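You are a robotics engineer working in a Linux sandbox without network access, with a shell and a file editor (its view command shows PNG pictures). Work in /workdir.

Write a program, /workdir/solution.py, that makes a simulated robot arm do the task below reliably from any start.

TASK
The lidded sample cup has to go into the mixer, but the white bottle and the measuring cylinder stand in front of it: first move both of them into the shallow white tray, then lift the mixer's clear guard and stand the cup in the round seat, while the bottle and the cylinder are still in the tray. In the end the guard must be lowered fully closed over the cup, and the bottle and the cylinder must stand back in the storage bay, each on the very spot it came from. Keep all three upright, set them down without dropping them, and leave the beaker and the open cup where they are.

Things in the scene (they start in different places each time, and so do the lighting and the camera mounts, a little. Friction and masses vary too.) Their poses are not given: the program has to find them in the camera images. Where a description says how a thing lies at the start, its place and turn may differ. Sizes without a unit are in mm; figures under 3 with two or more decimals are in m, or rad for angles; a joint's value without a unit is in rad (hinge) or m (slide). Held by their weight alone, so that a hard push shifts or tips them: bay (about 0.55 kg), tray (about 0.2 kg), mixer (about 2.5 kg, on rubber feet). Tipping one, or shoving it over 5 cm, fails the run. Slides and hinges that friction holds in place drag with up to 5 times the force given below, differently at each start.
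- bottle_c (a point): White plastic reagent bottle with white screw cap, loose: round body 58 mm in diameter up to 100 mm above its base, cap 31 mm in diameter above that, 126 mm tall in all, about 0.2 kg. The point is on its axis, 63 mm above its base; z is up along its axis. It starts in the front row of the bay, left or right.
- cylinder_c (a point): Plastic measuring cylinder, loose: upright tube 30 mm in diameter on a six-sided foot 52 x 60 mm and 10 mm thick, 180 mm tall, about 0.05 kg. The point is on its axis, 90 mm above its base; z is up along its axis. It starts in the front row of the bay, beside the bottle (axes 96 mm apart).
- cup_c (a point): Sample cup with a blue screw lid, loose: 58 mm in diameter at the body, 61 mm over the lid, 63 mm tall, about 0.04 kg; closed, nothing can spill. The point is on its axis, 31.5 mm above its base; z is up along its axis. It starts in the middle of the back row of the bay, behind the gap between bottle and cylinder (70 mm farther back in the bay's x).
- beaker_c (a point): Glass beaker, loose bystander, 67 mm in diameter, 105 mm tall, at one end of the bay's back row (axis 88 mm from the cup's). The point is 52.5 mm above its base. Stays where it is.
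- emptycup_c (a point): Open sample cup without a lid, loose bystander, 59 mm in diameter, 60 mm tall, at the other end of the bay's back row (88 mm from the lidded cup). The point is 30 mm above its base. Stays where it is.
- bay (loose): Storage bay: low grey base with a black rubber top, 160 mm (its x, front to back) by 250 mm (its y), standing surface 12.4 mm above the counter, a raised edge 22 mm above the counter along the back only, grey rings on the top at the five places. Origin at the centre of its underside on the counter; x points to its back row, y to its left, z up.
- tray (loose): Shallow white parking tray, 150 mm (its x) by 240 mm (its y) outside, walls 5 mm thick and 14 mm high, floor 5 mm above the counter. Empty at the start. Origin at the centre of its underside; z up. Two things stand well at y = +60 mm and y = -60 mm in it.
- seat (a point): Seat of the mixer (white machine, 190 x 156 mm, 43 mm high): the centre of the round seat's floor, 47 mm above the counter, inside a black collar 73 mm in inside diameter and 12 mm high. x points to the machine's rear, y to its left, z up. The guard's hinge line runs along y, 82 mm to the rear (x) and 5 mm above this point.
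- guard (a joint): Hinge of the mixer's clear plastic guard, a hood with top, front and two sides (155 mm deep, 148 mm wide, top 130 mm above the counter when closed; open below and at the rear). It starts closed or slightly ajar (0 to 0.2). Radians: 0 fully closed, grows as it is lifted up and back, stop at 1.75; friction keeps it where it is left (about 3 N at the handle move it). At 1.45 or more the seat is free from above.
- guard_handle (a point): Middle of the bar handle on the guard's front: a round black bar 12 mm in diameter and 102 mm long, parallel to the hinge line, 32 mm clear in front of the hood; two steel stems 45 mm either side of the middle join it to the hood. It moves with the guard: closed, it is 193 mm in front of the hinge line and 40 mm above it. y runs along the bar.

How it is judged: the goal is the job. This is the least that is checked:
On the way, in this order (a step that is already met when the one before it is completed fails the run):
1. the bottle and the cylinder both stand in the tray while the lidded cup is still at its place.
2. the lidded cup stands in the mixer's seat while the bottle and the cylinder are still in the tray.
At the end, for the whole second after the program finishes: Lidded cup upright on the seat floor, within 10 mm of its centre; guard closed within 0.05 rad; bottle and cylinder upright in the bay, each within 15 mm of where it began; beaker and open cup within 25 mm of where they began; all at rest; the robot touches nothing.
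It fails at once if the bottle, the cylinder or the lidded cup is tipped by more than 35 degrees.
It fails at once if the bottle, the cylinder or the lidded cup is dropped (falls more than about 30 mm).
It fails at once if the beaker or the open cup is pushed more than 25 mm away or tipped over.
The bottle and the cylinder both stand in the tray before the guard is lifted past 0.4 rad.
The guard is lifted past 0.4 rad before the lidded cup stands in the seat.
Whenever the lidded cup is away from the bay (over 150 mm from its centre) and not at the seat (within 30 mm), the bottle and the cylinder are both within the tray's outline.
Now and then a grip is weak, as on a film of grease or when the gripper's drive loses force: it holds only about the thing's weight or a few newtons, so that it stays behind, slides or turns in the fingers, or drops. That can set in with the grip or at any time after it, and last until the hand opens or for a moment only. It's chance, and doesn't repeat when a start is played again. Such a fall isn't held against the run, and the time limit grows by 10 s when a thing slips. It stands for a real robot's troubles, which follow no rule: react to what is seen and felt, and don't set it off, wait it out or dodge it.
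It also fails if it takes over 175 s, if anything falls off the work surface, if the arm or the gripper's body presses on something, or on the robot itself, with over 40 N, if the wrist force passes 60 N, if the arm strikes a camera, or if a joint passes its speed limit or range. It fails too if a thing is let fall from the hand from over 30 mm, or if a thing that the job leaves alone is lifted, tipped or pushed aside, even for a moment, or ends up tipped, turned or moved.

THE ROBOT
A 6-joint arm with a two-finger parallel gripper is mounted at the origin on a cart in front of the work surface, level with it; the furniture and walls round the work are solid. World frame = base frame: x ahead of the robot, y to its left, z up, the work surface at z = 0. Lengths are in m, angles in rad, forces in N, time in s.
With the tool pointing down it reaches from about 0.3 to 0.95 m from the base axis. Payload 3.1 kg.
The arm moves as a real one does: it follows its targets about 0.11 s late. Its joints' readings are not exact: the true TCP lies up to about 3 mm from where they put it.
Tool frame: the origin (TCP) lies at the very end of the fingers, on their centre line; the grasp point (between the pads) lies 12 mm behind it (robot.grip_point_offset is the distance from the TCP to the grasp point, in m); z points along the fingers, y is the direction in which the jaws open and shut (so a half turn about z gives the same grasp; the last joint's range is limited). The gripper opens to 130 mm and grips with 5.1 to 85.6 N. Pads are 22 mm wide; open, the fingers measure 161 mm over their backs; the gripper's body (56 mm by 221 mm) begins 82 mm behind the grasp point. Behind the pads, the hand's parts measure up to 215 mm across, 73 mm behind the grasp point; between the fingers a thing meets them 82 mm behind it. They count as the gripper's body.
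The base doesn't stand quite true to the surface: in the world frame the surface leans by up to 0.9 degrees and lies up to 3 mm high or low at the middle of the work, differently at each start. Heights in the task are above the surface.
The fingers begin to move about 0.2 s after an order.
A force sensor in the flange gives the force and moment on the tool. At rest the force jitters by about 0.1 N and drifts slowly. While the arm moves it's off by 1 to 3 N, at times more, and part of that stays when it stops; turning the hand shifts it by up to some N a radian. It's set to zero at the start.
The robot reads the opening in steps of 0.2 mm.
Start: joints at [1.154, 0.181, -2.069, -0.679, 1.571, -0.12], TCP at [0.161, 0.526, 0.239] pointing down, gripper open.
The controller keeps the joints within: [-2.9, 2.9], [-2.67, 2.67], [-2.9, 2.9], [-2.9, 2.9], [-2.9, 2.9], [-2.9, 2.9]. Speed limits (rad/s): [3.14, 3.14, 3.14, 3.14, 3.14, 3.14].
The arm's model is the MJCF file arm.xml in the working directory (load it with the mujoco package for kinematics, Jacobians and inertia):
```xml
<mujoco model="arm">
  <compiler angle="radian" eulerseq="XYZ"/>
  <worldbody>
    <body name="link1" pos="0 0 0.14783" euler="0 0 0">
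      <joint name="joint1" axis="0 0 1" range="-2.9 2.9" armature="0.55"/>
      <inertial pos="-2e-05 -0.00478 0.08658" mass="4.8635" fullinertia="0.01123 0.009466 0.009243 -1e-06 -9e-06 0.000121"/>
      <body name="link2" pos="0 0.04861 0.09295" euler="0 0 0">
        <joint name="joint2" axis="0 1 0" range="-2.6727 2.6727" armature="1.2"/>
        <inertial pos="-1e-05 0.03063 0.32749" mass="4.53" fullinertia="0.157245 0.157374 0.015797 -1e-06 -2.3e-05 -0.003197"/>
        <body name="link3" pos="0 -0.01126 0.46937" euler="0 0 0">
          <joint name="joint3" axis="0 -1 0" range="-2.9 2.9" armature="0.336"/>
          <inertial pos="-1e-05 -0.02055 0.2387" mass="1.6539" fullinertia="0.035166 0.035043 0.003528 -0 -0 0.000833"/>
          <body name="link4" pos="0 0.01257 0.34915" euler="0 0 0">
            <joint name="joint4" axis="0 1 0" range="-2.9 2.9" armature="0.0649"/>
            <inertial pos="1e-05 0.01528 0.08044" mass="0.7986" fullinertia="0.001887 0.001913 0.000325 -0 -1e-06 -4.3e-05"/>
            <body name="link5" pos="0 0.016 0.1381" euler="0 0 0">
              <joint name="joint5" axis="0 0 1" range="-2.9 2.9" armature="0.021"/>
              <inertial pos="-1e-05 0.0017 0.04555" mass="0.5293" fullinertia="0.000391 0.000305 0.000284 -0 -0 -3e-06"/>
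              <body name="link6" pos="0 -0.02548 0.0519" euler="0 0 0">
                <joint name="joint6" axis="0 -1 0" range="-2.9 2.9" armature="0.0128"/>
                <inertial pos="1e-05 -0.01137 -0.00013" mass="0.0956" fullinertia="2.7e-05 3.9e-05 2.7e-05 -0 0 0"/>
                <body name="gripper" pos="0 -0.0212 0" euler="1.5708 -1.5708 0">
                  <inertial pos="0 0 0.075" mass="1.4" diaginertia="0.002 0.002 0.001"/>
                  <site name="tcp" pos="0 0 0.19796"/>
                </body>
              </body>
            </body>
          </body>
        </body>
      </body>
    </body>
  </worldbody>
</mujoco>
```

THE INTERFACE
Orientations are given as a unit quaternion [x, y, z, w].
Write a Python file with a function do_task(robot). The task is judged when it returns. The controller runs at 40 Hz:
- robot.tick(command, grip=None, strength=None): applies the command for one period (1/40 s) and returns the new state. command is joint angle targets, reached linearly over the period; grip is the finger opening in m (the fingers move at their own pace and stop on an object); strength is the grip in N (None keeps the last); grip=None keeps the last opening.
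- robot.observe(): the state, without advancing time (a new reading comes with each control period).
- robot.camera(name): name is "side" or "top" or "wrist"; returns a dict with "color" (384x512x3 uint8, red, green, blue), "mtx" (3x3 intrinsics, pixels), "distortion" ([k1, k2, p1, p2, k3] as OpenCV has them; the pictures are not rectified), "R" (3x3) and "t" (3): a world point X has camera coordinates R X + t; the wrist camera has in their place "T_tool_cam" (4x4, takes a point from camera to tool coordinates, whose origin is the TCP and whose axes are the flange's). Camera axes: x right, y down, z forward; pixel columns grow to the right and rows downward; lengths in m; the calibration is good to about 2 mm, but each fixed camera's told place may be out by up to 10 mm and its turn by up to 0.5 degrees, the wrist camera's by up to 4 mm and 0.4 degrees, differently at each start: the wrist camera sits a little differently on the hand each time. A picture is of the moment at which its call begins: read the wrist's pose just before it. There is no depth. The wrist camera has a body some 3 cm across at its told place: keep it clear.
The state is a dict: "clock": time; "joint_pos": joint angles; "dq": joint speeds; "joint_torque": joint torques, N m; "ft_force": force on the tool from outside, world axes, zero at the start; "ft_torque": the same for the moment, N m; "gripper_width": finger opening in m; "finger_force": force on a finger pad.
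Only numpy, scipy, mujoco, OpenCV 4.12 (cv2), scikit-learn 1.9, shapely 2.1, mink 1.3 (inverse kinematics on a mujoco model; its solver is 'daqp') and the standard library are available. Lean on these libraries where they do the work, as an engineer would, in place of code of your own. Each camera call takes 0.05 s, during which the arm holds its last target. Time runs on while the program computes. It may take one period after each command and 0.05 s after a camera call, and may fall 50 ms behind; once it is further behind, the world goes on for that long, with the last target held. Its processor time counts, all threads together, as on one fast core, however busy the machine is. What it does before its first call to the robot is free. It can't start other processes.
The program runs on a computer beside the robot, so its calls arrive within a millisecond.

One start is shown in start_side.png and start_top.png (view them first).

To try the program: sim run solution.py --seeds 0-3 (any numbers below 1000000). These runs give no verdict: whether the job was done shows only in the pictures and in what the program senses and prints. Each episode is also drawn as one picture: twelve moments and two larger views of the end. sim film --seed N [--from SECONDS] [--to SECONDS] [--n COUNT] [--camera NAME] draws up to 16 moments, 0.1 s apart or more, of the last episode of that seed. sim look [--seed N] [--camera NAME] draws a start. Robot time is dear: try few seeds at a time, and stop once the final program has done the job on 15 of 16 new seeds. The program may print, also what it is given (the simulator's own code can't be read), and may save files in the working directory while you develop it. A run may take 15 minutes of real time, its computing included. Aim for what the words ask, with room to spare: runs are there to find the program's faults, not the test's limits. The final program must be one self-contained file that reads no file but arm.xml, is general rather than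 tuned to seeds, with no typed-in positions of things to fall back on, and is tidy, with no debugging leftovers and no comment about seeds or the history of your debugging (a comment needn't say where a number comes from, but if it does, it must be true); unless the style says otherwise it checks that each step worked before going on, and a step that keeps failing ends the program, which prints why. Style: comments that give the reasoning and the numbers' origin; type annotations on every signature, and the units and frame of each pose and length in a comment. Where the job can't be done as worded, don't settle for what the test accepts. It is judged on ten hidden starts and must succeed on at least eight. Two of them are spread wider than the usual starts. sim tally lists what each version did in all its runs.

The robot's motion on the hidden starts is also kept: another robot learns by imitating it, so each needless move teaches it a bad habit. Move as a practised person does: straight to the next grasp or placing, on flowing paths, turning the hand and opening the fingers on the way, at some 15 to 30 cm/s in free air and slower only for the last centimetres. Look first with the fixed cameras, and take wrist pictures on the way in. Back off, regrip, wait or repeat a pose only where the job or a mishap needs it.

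View /workdir/start_side.png

View /workdir/start_top.png

```bash
cd /workdir; ls -la; sim --help; nproc; python --version; which python; python -c "import matplotlib; print(matplotlib.__version__)"
```

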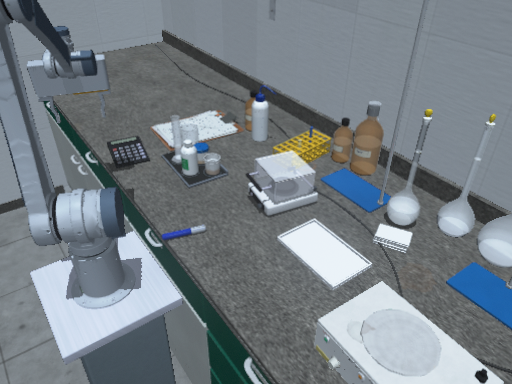

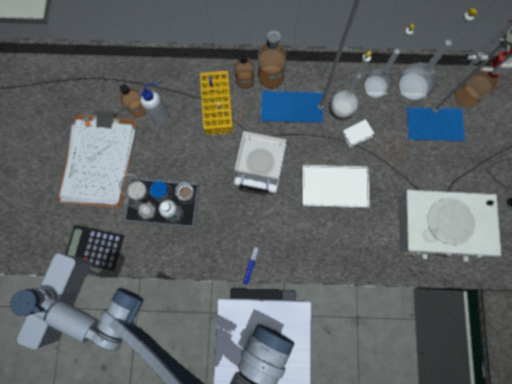

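```text
total 588
drwxr-xr-x  3 agent agent   4096 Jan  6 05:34 .
drwxr-xr-x 23 root  root    4096 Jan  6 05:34 ..
-rw-r--r--  1 agent agent   2080 Jan  1  1970 arm.xml
drwxr-xr-x  2 agent agent   4096 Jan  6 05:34 pics
-rw-r--r--  1 agent agent 294480 Jan  1  1970 start_side.png
-rw-r--r--  1 agent agent 289640 Jan  1  1970 start_top.png
usage: sim [-h] {run,look,film,tally} ...

positional arguments:
  {run,look,film,tally}

options:
  -h, --help            show this help message and exit
4
Python 3.13.15
/bin/python
Traceback (most recent call last):
  File "<string>", line 1, in <module>
    import matplotlib; print(matplotlib.__version__)
    ^^^^^^^^^^^^^^^^^
ModuleNotFoundError: No module named 'matplotlib'
```

```bash
cd /workdir; for c in run look film tally; do sim $c --help; done; ls pics; sim tally
```

```text
usage: sim run [-h] [--seeds SEEDS] [--film] program

positional arguments:
  program

options:
  -h, --help     show this help message and exit
  --seeds SEEDS
  --film
usage: sim look [-h] [--seed SEED] [--camera CAMERA]

options:
  -h, --help       show this help message and exit
  --seed SEED
  --camera CAMERA
usage: sim film [-h] [--seed SEED] [--from START] [--to STOP] [--n N]
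                [--camera CAMERA]

options:
  -h, --help       show this help message and exit
  --seed SEED
  --from START
  --to STOP
  --n N
  --camera CAMERA
usage: sim tally [-h] [program]

positional arguments:
  program

options:
  -h, --help  show this help message and exit
no runs yet
```

```bash
cd /workdir; for s in 0 1 2 3 4 5; do sim look --seed $s; done; sim look --seed 0 --camera wrist; ls pics
```

```text
picture: /workdir/pics/look_1.png
picture: /workdir/pics/look_2.png
picture: /workdir/pics/look_3.png
picture: /workdir/pics/look_4.png
picture: /workdir/pics/look_5.png
picture: /workdir/pics/look_6.png
picture: /workdir/pics/look_7.png
look_1.png
look_2.png
look_3.png
look_4.png
look_5.png
look_6.png
look_7.png
```

View /workdir/pics/look_1.png

View /workdir/pics/look_2.png

View /workdir/pics/look_3.png

View /workdir/pics/look_7.png

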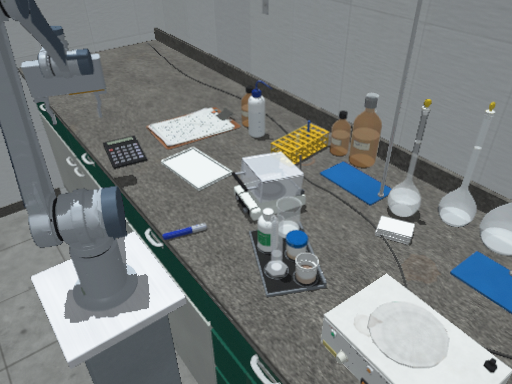

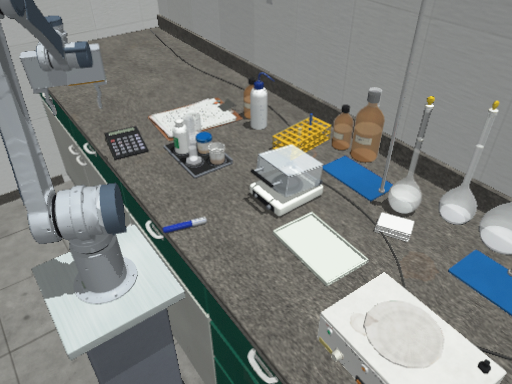

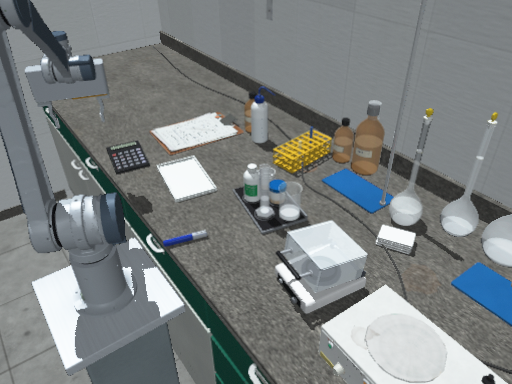

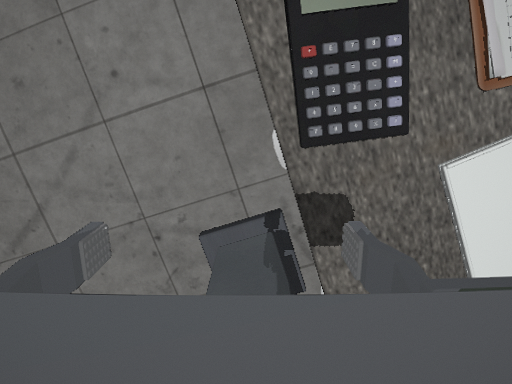

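```bash
cd /workdir; mkdir -p looks; for s in $(seq 0 23); do f=$(sim look --seed $s --camera top | awk '{print $2}'); cp $f looks/top_$s.png; done
python - <<E
import cv2,numpy as np
for k in range(2):
    ims=[cv2.resize(cv2.imread(f'looks/top_{s}.png')[70:300,60:440],None,fx=1.4,fy=1.4,interpolation=cv2.INTER_CUBIC) for s in range(12*k,12*k+12)]
    cv2.imwrite(f'm{k}.png',np.vstack([np.hstack(ims[i*3:i*3+3]) for i in range(4)]))
E
```

View /workdir/m0.png

View /workdir/m1.png

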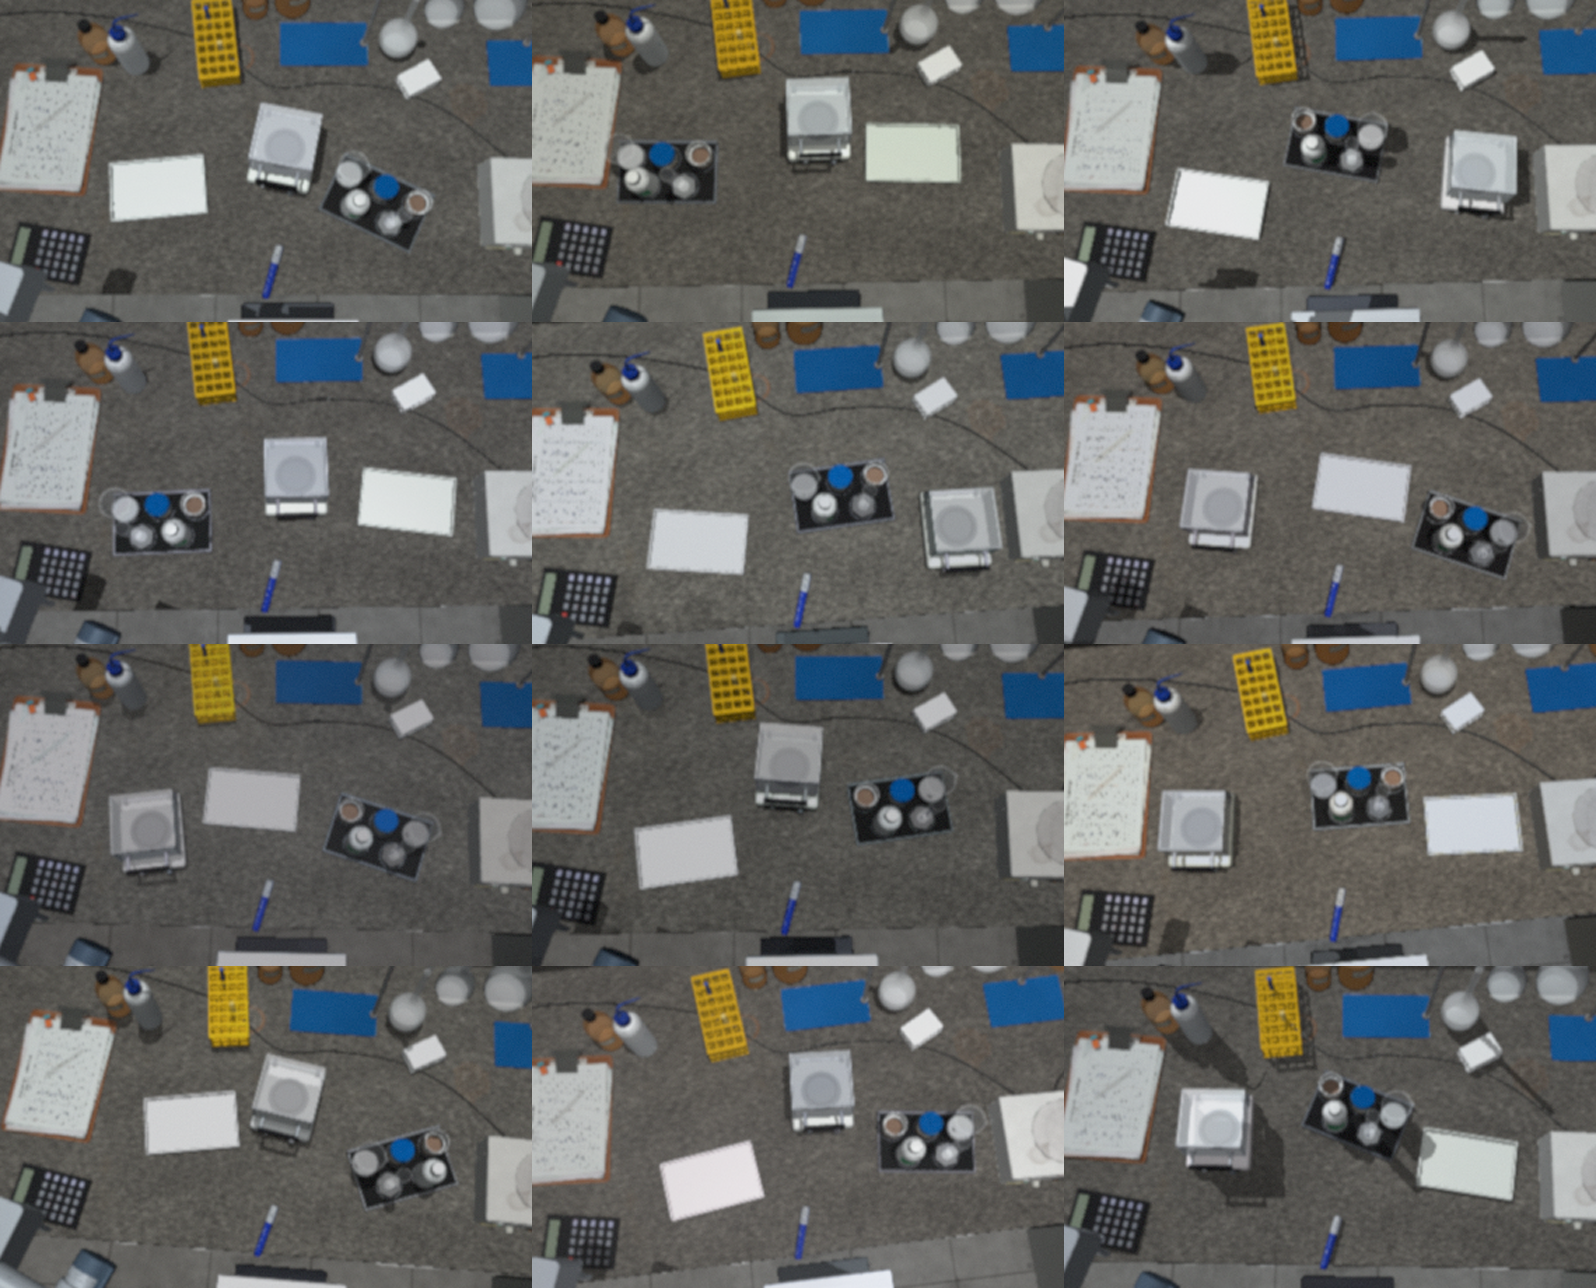

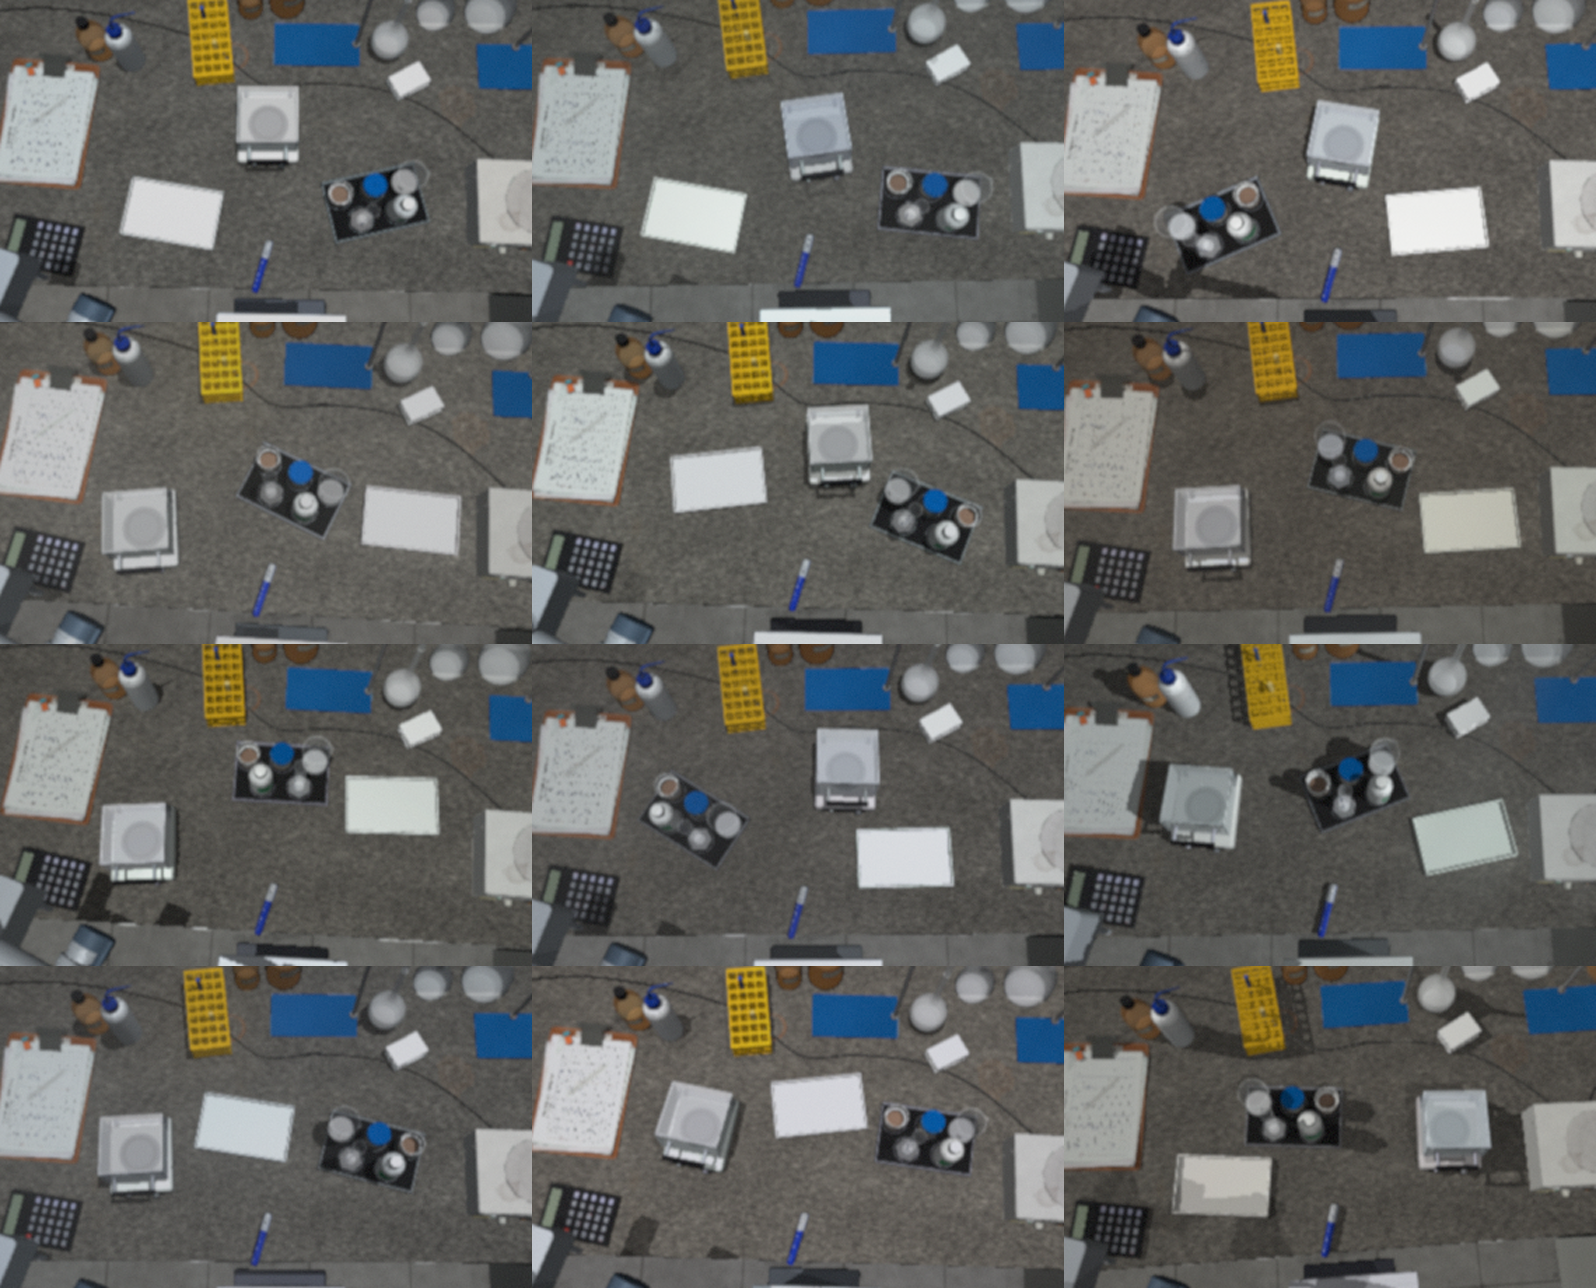

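```bash
cd /workdir; mkdir -p dev data; cat > dev/probe0.py <<'E'
import numpy as np, pickle, time, os
def do_task(robot):
    s=robot.observe(); print(s)
    d={n:robot.camera(n) for n in ("top","side","wrist")}
    d['state']=s
    for n in ("top","side","wrist"):
        print(n,{k:np.round(v,4).tolist() for k,v in d[n].items() if k!='color'})
    print(os.getcwd(), dir(robot))
    k=len([f for f in os.listdir('data') if f.startswith('start')])
    pickle.dump(d,open(f'data/start_{time.time():.3f}.pkl','wb'))
E
time sim run dev/probe0.py --seeds 0-1; ls data
python - <<E
import mujoco,numpy as np
m=mujoco.MjModel.from_xml_path('arm.xml');d=mujoco.MjData(m)
d.qpos[:]=[1.154, 0.181, -2.069, -0.679, 1.571, -0.12];mujoco.mj_kinematics(m,d);print(d.site_xpos,d.site_xmat.reshape(3,3).round(3),d.xpos)
E
```

```text
seed 0: ran (1.45 s)
  peaks (forces smoothed over 0.04 s; joint_speed as a share of its limit): {'wrist_N': 0.35, 'joint_speed': 0.0}
  printed:
    {'clock': 0.0, 'joint_pos': array([ 1.15398294,  0.18485589, -2.07347835, -0.67682711,  1.57142968,
           -0.12008634]), 'dq': array([-0.0005789 ,  0.00187023, -0.00356464,  0.00167503, -0.00077054,
           -0.0001404 ]), 'joint_torque': array([-1.89188470e+00, -2.20329090e+01,  1.45321544e+01, -4.34578676e+00,
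            9.60983567e-02,  4.27771448e-03]), 'ft_force': array([0., 0., 0.]), 'ft_torque': array([-4.52563967e-05, -6.36771960e-04,  3.85189981e-04]), 'finger_force': 0.0, 'gripper_width': 0.130298}
    top {'mtx': [[394.6941, 0.0, 259.4577], [0.0, 394.6941, 191.1319], [0.0, 0.0, 1.0]], 'distortion': [0.0059, 0.0, 0.0, 0.0, 0.0], 'R': [[-0.0073, -0.9999, -0.0076], [-0.979, 0.0087, -0.2035], [0.2035, 0.006, -0.979]], 't': [0.0351, 0.5163, 1.314]}
    side {'mtx': [[429.6293, 0.0, 252.9917], [0.0, 429.6293, 186.1546], [0.0, 0.0, 1.0]], 'distortion': [0.0337, 0.0, 0.0, 0.0, 0.0], 'R': [[0.8011, -0.5979, -0.0283], [-0.3656, -0.4513, -0.814], [0.4739, 0.6624, -0.5802]], 't': [-0.3819, 0.2609, 1.1373]}
    wrist {'mtx': [[336.085, 0.0, 257.0244], [0.0, 336.085, 189.6654], [0.0, 0.0, 1.0]], 'distortion': [-0.0628, 0.0, 0.0, 0.0, 0.0], 'T_tool_cam': [[0.0003, -0.9724, -0.2332, 0.0692], [1.0, 0.0001, 0.0009, 0.02], [-0.0009, -0.2332, 0.9724, -0.1779], [0.0, 0.0, 0.0, 1.0]]}
    /workdir ['IKError', '__class__', '__delattr__', '__dict__', '__dir__', '__doc__', '__eq__', '__format__', '__ge__', '__getattribute__', '__getstate__', '__gt__', '__hash__', '__init__', '__init_subclass__', '__le__', '__lt__', '__module__', '__ne__', '__new__', '__reduce__', '__reduce_ex__', '__repr__', '__setattr__', '__sizeof__', '__str__', '__subclasshook__', '__weakref__', 'camera', 'grip_point_offset', 'observe', 'tick']
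seed 1: ran (1.45 s)
  peaks (forces smoothed over 0.04 s; joint_speed as a share of its limit): {'wrist_N': 0.32, 'joint_speed': 0.0}
  printed:
    {'clock': 0.0, 'joint_pos': array([ 1.15386488,  0.18483007, -2.07347421, -0.67692271,  1.57353367,
           -0.12007057]), 'dq': array([-0.00035089,  0.00234749, -0.00360307,  0.00161349,  0.00073898,
            0.000757  ]), 'joint_torque': array([-2.16064734e+00, -2.17134715e+01,  1.46470454e+01, -4.36181461e+00,
            1.29112613e-01,  9.85164589e-03]), 'ft_force': array([0., 0., 0.]), 'ft_torque': array([0.00738055, 0.00492008, 0.00278107]), 'finger_force': 0.0, 'gripper_width': 0.130298}
    top {'mtx': [[394.6941, 0.0, 259.4577], [0.0, 394.6941, 191.1319], [0.0, 0.0, 1.0]], 'distortion': [0.0059, 0.0, 0.0, 0.0, 0.0], 'R': [[-0.0188, -0.9998, 0.0018], [-0.9856, 0.0183, -0.1679], [0.1679, -0.0049, -0.9858]], 't': [0.0286, 0.4783, 1.3228]}
    side {'mtx': [[429.6293, 0.0, 252.9917], [0.0, 429.6293, 186.1546], [0.0, 0.0, 1.0]], 'distortion': [0.0337, 0.0, 0.0, 0.0, 0.0], 'R': [[0.8075, -0.5895, -0.0188], [-0.3772, -0.4916, -0.7849], [0.4535, 0.6409, -0.6193]], 't': [-0.397, 0.2449, 1.1512]}
    wrist {'mtx': [[336.085, 0.0, 257.0244], [0.0, 336.085, 189.6654], [0.0, 0.0, 1.0]], 'distortion': [-0.0628, 0.0, 0.0, 0.0, 0.0], 'T_tool_cam': [[0.0003, -0.9724, -0.2332, 0.0692], [1.0, 0.0001, 0.0009, 0.02], [-0.0009, -0.2332, 0.9724, -0.1779], [0.0, 0.0, 0.0, 1.0]]}
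    /workdir ['IKError', '__class__', '__delattr__', '__dict__', '__dir__', '__doc__', '__eq__', '__format__', '__ge__', '__getattribute__', '__getstate__', '__gt__', '__hash__', '__init__', '__init_subclass__', '__le__', '__lt__', '__module__', '__ne__', '__new__', '__reduce__', '__reduce_ex__', '__repr__', '__setattr__', '__sizeof__', '__str__', '__subclasshook__', '__weakref__', 'camera', 'grip_point_offset', 'observe', 'tick']
2 run
start_1799213815.585.pkl
start_1799213815.614.pkl
[[0.16075943 0.52606234 0.23847694]] [[ 0.292  0.956 -0.   ]
 [ 0.956 -0.292 -0.   ]
 [-0.    -0.    -1.   ]] [[ 0.00000000e+00  0.00000000e+00  0.00000000e+00]
 [ 0.00000000e+00  0.00000000e+00  1.47830000e-01]
 [-4.44485263e-02  1.96789383e-02  2.40780000e-01]
 [ 5.30186022e-05  9.23799887e-02  7.02482452e-01]
 [ 9.85378195e-02  3.45875979e-01  4.83155632e-01]
 [ 1.39815024e-01  4.78630646e-01  4.83127504e-01]
 [ 1.60819016e-01  5.26084872e-01  4.57636935e-01]
 [ 1.60813320e-01  5.26082672e-01  4.36436936e-01]]

real	0m2.955s
user	0m0.026s
sys	0m0.008s
```

```bash
cd /workdir; python - <<E
import pickle,glob,cv2,numpy as np
out=[]
for f in sorted(glob.glob('data/start*')):
    d=pickle.load(open(f,'rb'));c=d['top']
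    R,t,K=np.array(c['R']),np.array(c['t']),np.array(c['mtx'])
    print(-R.T@t, -np.array(d['side']['R']).T@d['side']['t'])
    xs=1.05-np.arange(850)*.001; ys=0.7-np.arange(1400)*.001
    X,Y=np.meshgrid(xs,ys,indexing='ij');P=np.stack([X,Y,0*X+.01],-1)@R.T+t
    u=P[...,:2]/P[...,2:];u=u*(1+c['distortion'][0]*(u**2).sum(-1,keepdims=True));u=u*K[0,0]+K[:2,2]
    im=cv2.remap(c['color'],u[...,0].astype('f4'),u[...,1].astype('f4'),cv2.INTER_CUBIC)[...,::-1].copy()
    for x in np.arange(.3,1.01,.1): cv2.putText(im,f'{x:.1f}',(0,int((1.05-x)*1000)),0,.5,(0,255,255))
    for y in np.arange(-.6,.61,.1): cv2.putText(im,f'{y:.1f}',(int((.7-y)*1000),840),0,.5,(0,255,255))
    out.append(im)
cv2.imwrite('m0.png',np.vstack(out))
E
```

View /workdir/m0.png

```text
[0.23827412 0.02278548 1.3918079 ] [-0.13767628 -0.86399164  0.861439  ]
[0.24991547 0.02635993 1.38429994] [-0.10909891 -0.85145919  0.89773413]
```

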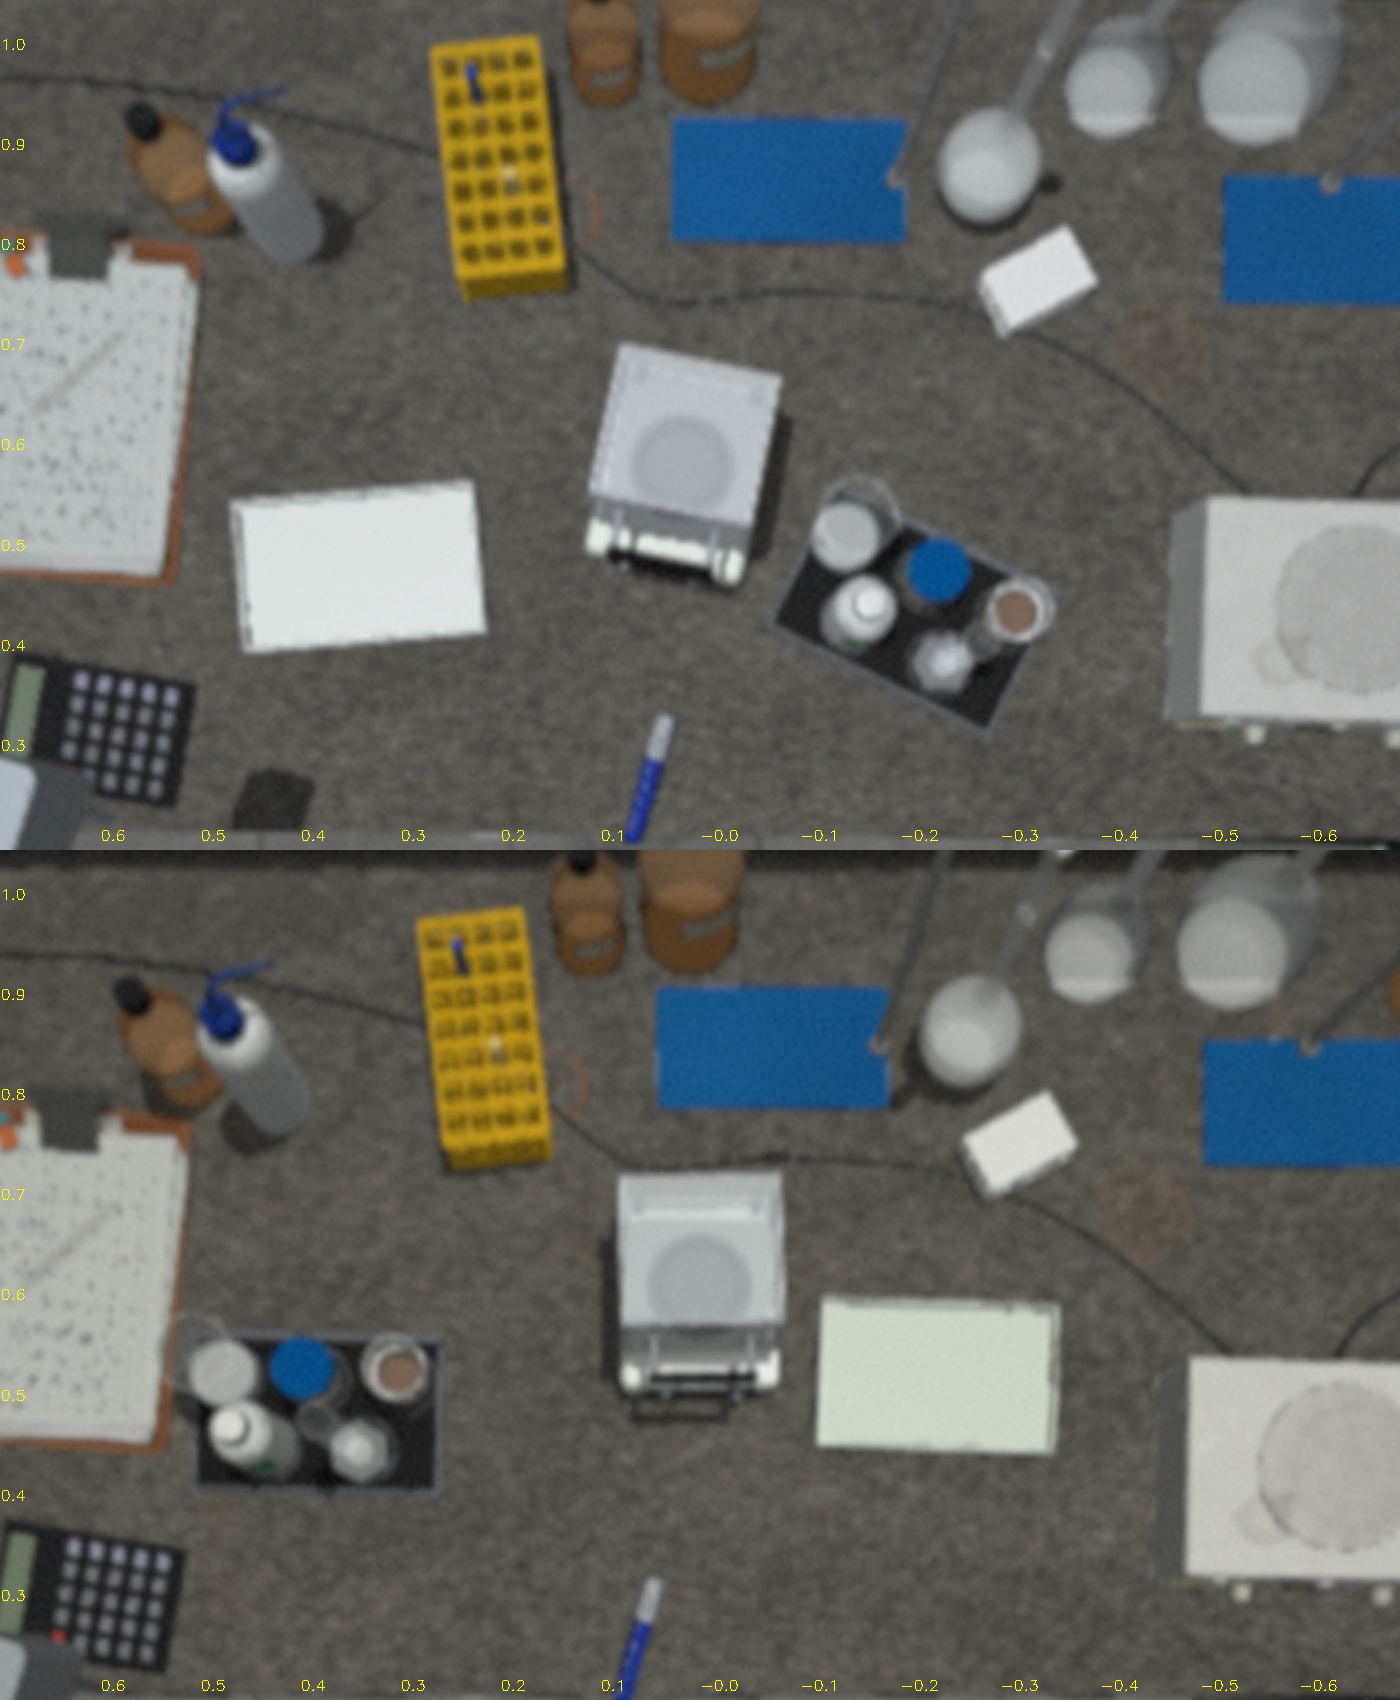

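```bash
cd /workdir; cat > dev/lib0.py <<'E'
import numpy as np, pickle, time, os, mujoco
from scipy.spatial.transform import Rotation as Ro, Slerp
M=mujoco.MjModel.from_xml_path('arm.xml');D=mujoco.MjData(M)
def fk(q):
    D.qpos[:]=q;mujoco.mj_kinematics(M,D);mujoco.mj_comPos(M,D);T=np.eye(4);T[:3,:3]=D.site_xmat[0].reshape(3,3);T[:3,3]=D.site_xpos[0];return T
def ik(p,R,q):
    q=q.copy();J=np.zeros((6,6))
    for _ in range(8):
        T=fk(q);mujoco.mj_jacSite(M,D,J[:3],J[3:],0)
        e=np.r_[p-T[:3,3],Ro.from_matrix(R@T[:3,:3].T).as_rotvec()]
        q+=np.linalg.solve(J.T@J+1e-6*np.eye(6),J.T@e)
    return q
def rot(yaw,tilt=0): return (Ro.from_euler('z',yaw)*Ro.from_euler('y',-tilt)*Ro.from_euler('x',np.pi)).as_matrix()
class A:
    def __init__(s,r):
        s.r=r;s.s=r.observe();s.q=s.s['joint_pos'].copy();T=fk(s.q);s.x=np.r_[T[:3,3],np.arctan2(T[1,0],T[0,0]),0];s.log=[];s.pics=[]
    def tick(s,**k):
        s.s=s.r.tick(s.q,**k);s.log.append(dict(s.s,cmd=s.q.copy(),x=s.x.copy()))
    def go(s,x,v=.25,**k):
        x=np.array(list(x)+[0]*(5-len(x)),float);x0=s.x.copy();T=max(.4,1.5*np.linalg.norm((x-x0)[:3])/v,1.5*np.abs(x-x0)[3:].max()/1.5);n=int(T*40)
        for i in range(1,n+1):
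            u=i/n;s.x=x0+(x-x0)*u*u*(3-2*u);s.q=ik(s.x[:3],rot(*s.x[3:]),s.q);s.tick(**k)
    def wait(s,t,**k):
        for _ in range(int(t*40)): s.tick(**k)
    def pic(s,n='wrist'):
        st=s.r.observe();c=s.r.camera(n);c['state']=st;c['T']=fk(st['joint_pos']);c['name']=n;s.pics.append(c)
    def save(s,f): pickle.dump(dict(log=s.log,pics=s.pics),open(f,'wb'))
E
cat dev/lib0.py > dev/probe1.py; cat >> dev/probe1.py <<'E'
def do_task(robot):
    a=A(robot);a.pic('top');a.pic('side');a.pic()
    for x,g in [((.42,.35,.24,0),.13),((.47,.04,.26,-.2),.1),((.55,.04,.2,-.2),.08),((.56,.04,.2,1.37),.06),((.42,.06,.2,-.2,.6),.04),((.33,-.14,.26,-.45),.03),((.38,-.2,.22,-.45),.0),((.42,-.2,.22,1.12),.06),((.42,-.2,.22,-2.02),.13),((.3,-.13,.22,-.45,.5),.13)]:
        a.go(x,grip=g);a.wait(.4);a.pic()
    a.save('data/p1.pkl')
E
sim run dev/probe1.py --seeds 0; python - <<E
import pickle,cv2,numpy as np
d=pickle.load(open('data/p1.pkl','rb'))
ims=[cv2.resize(p['color'][...,::-1],None,fx=1.6,fy=1.6,interpolation=cv2.INTER_CUBIC) for p in d['pics'][3:]]
cv2.imwrite('m0.png',np.vstack([np.hstack(ims[i*2:i*2+2]) for i in range(3)]))
cv2.imwrite('m1.png',np.vstack([np.hstack(ims[i*2:i*2+2]) for i in range(3,5)]))
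E
```

View /workdir/m0.png

View /workdir/m1.png

```text
seed 0: stopped at 19.55 s: joint 4 passed its speed limit (19.55 s)
  peaks (forces smoothed over 0.04 s; joint_speed as a share of its limit): {'wrist_N': 4.7, 'joint_speed': 1.15}
seed 0 drawn, picture: /workdir/pics/film_3_0.png
1 run
Traceback (most recent call last):
  File "<stdin>", line 2, in <module>
FileNotFoundError: [Errno 2] No such file or directory: 'data/p1.pkl'
```

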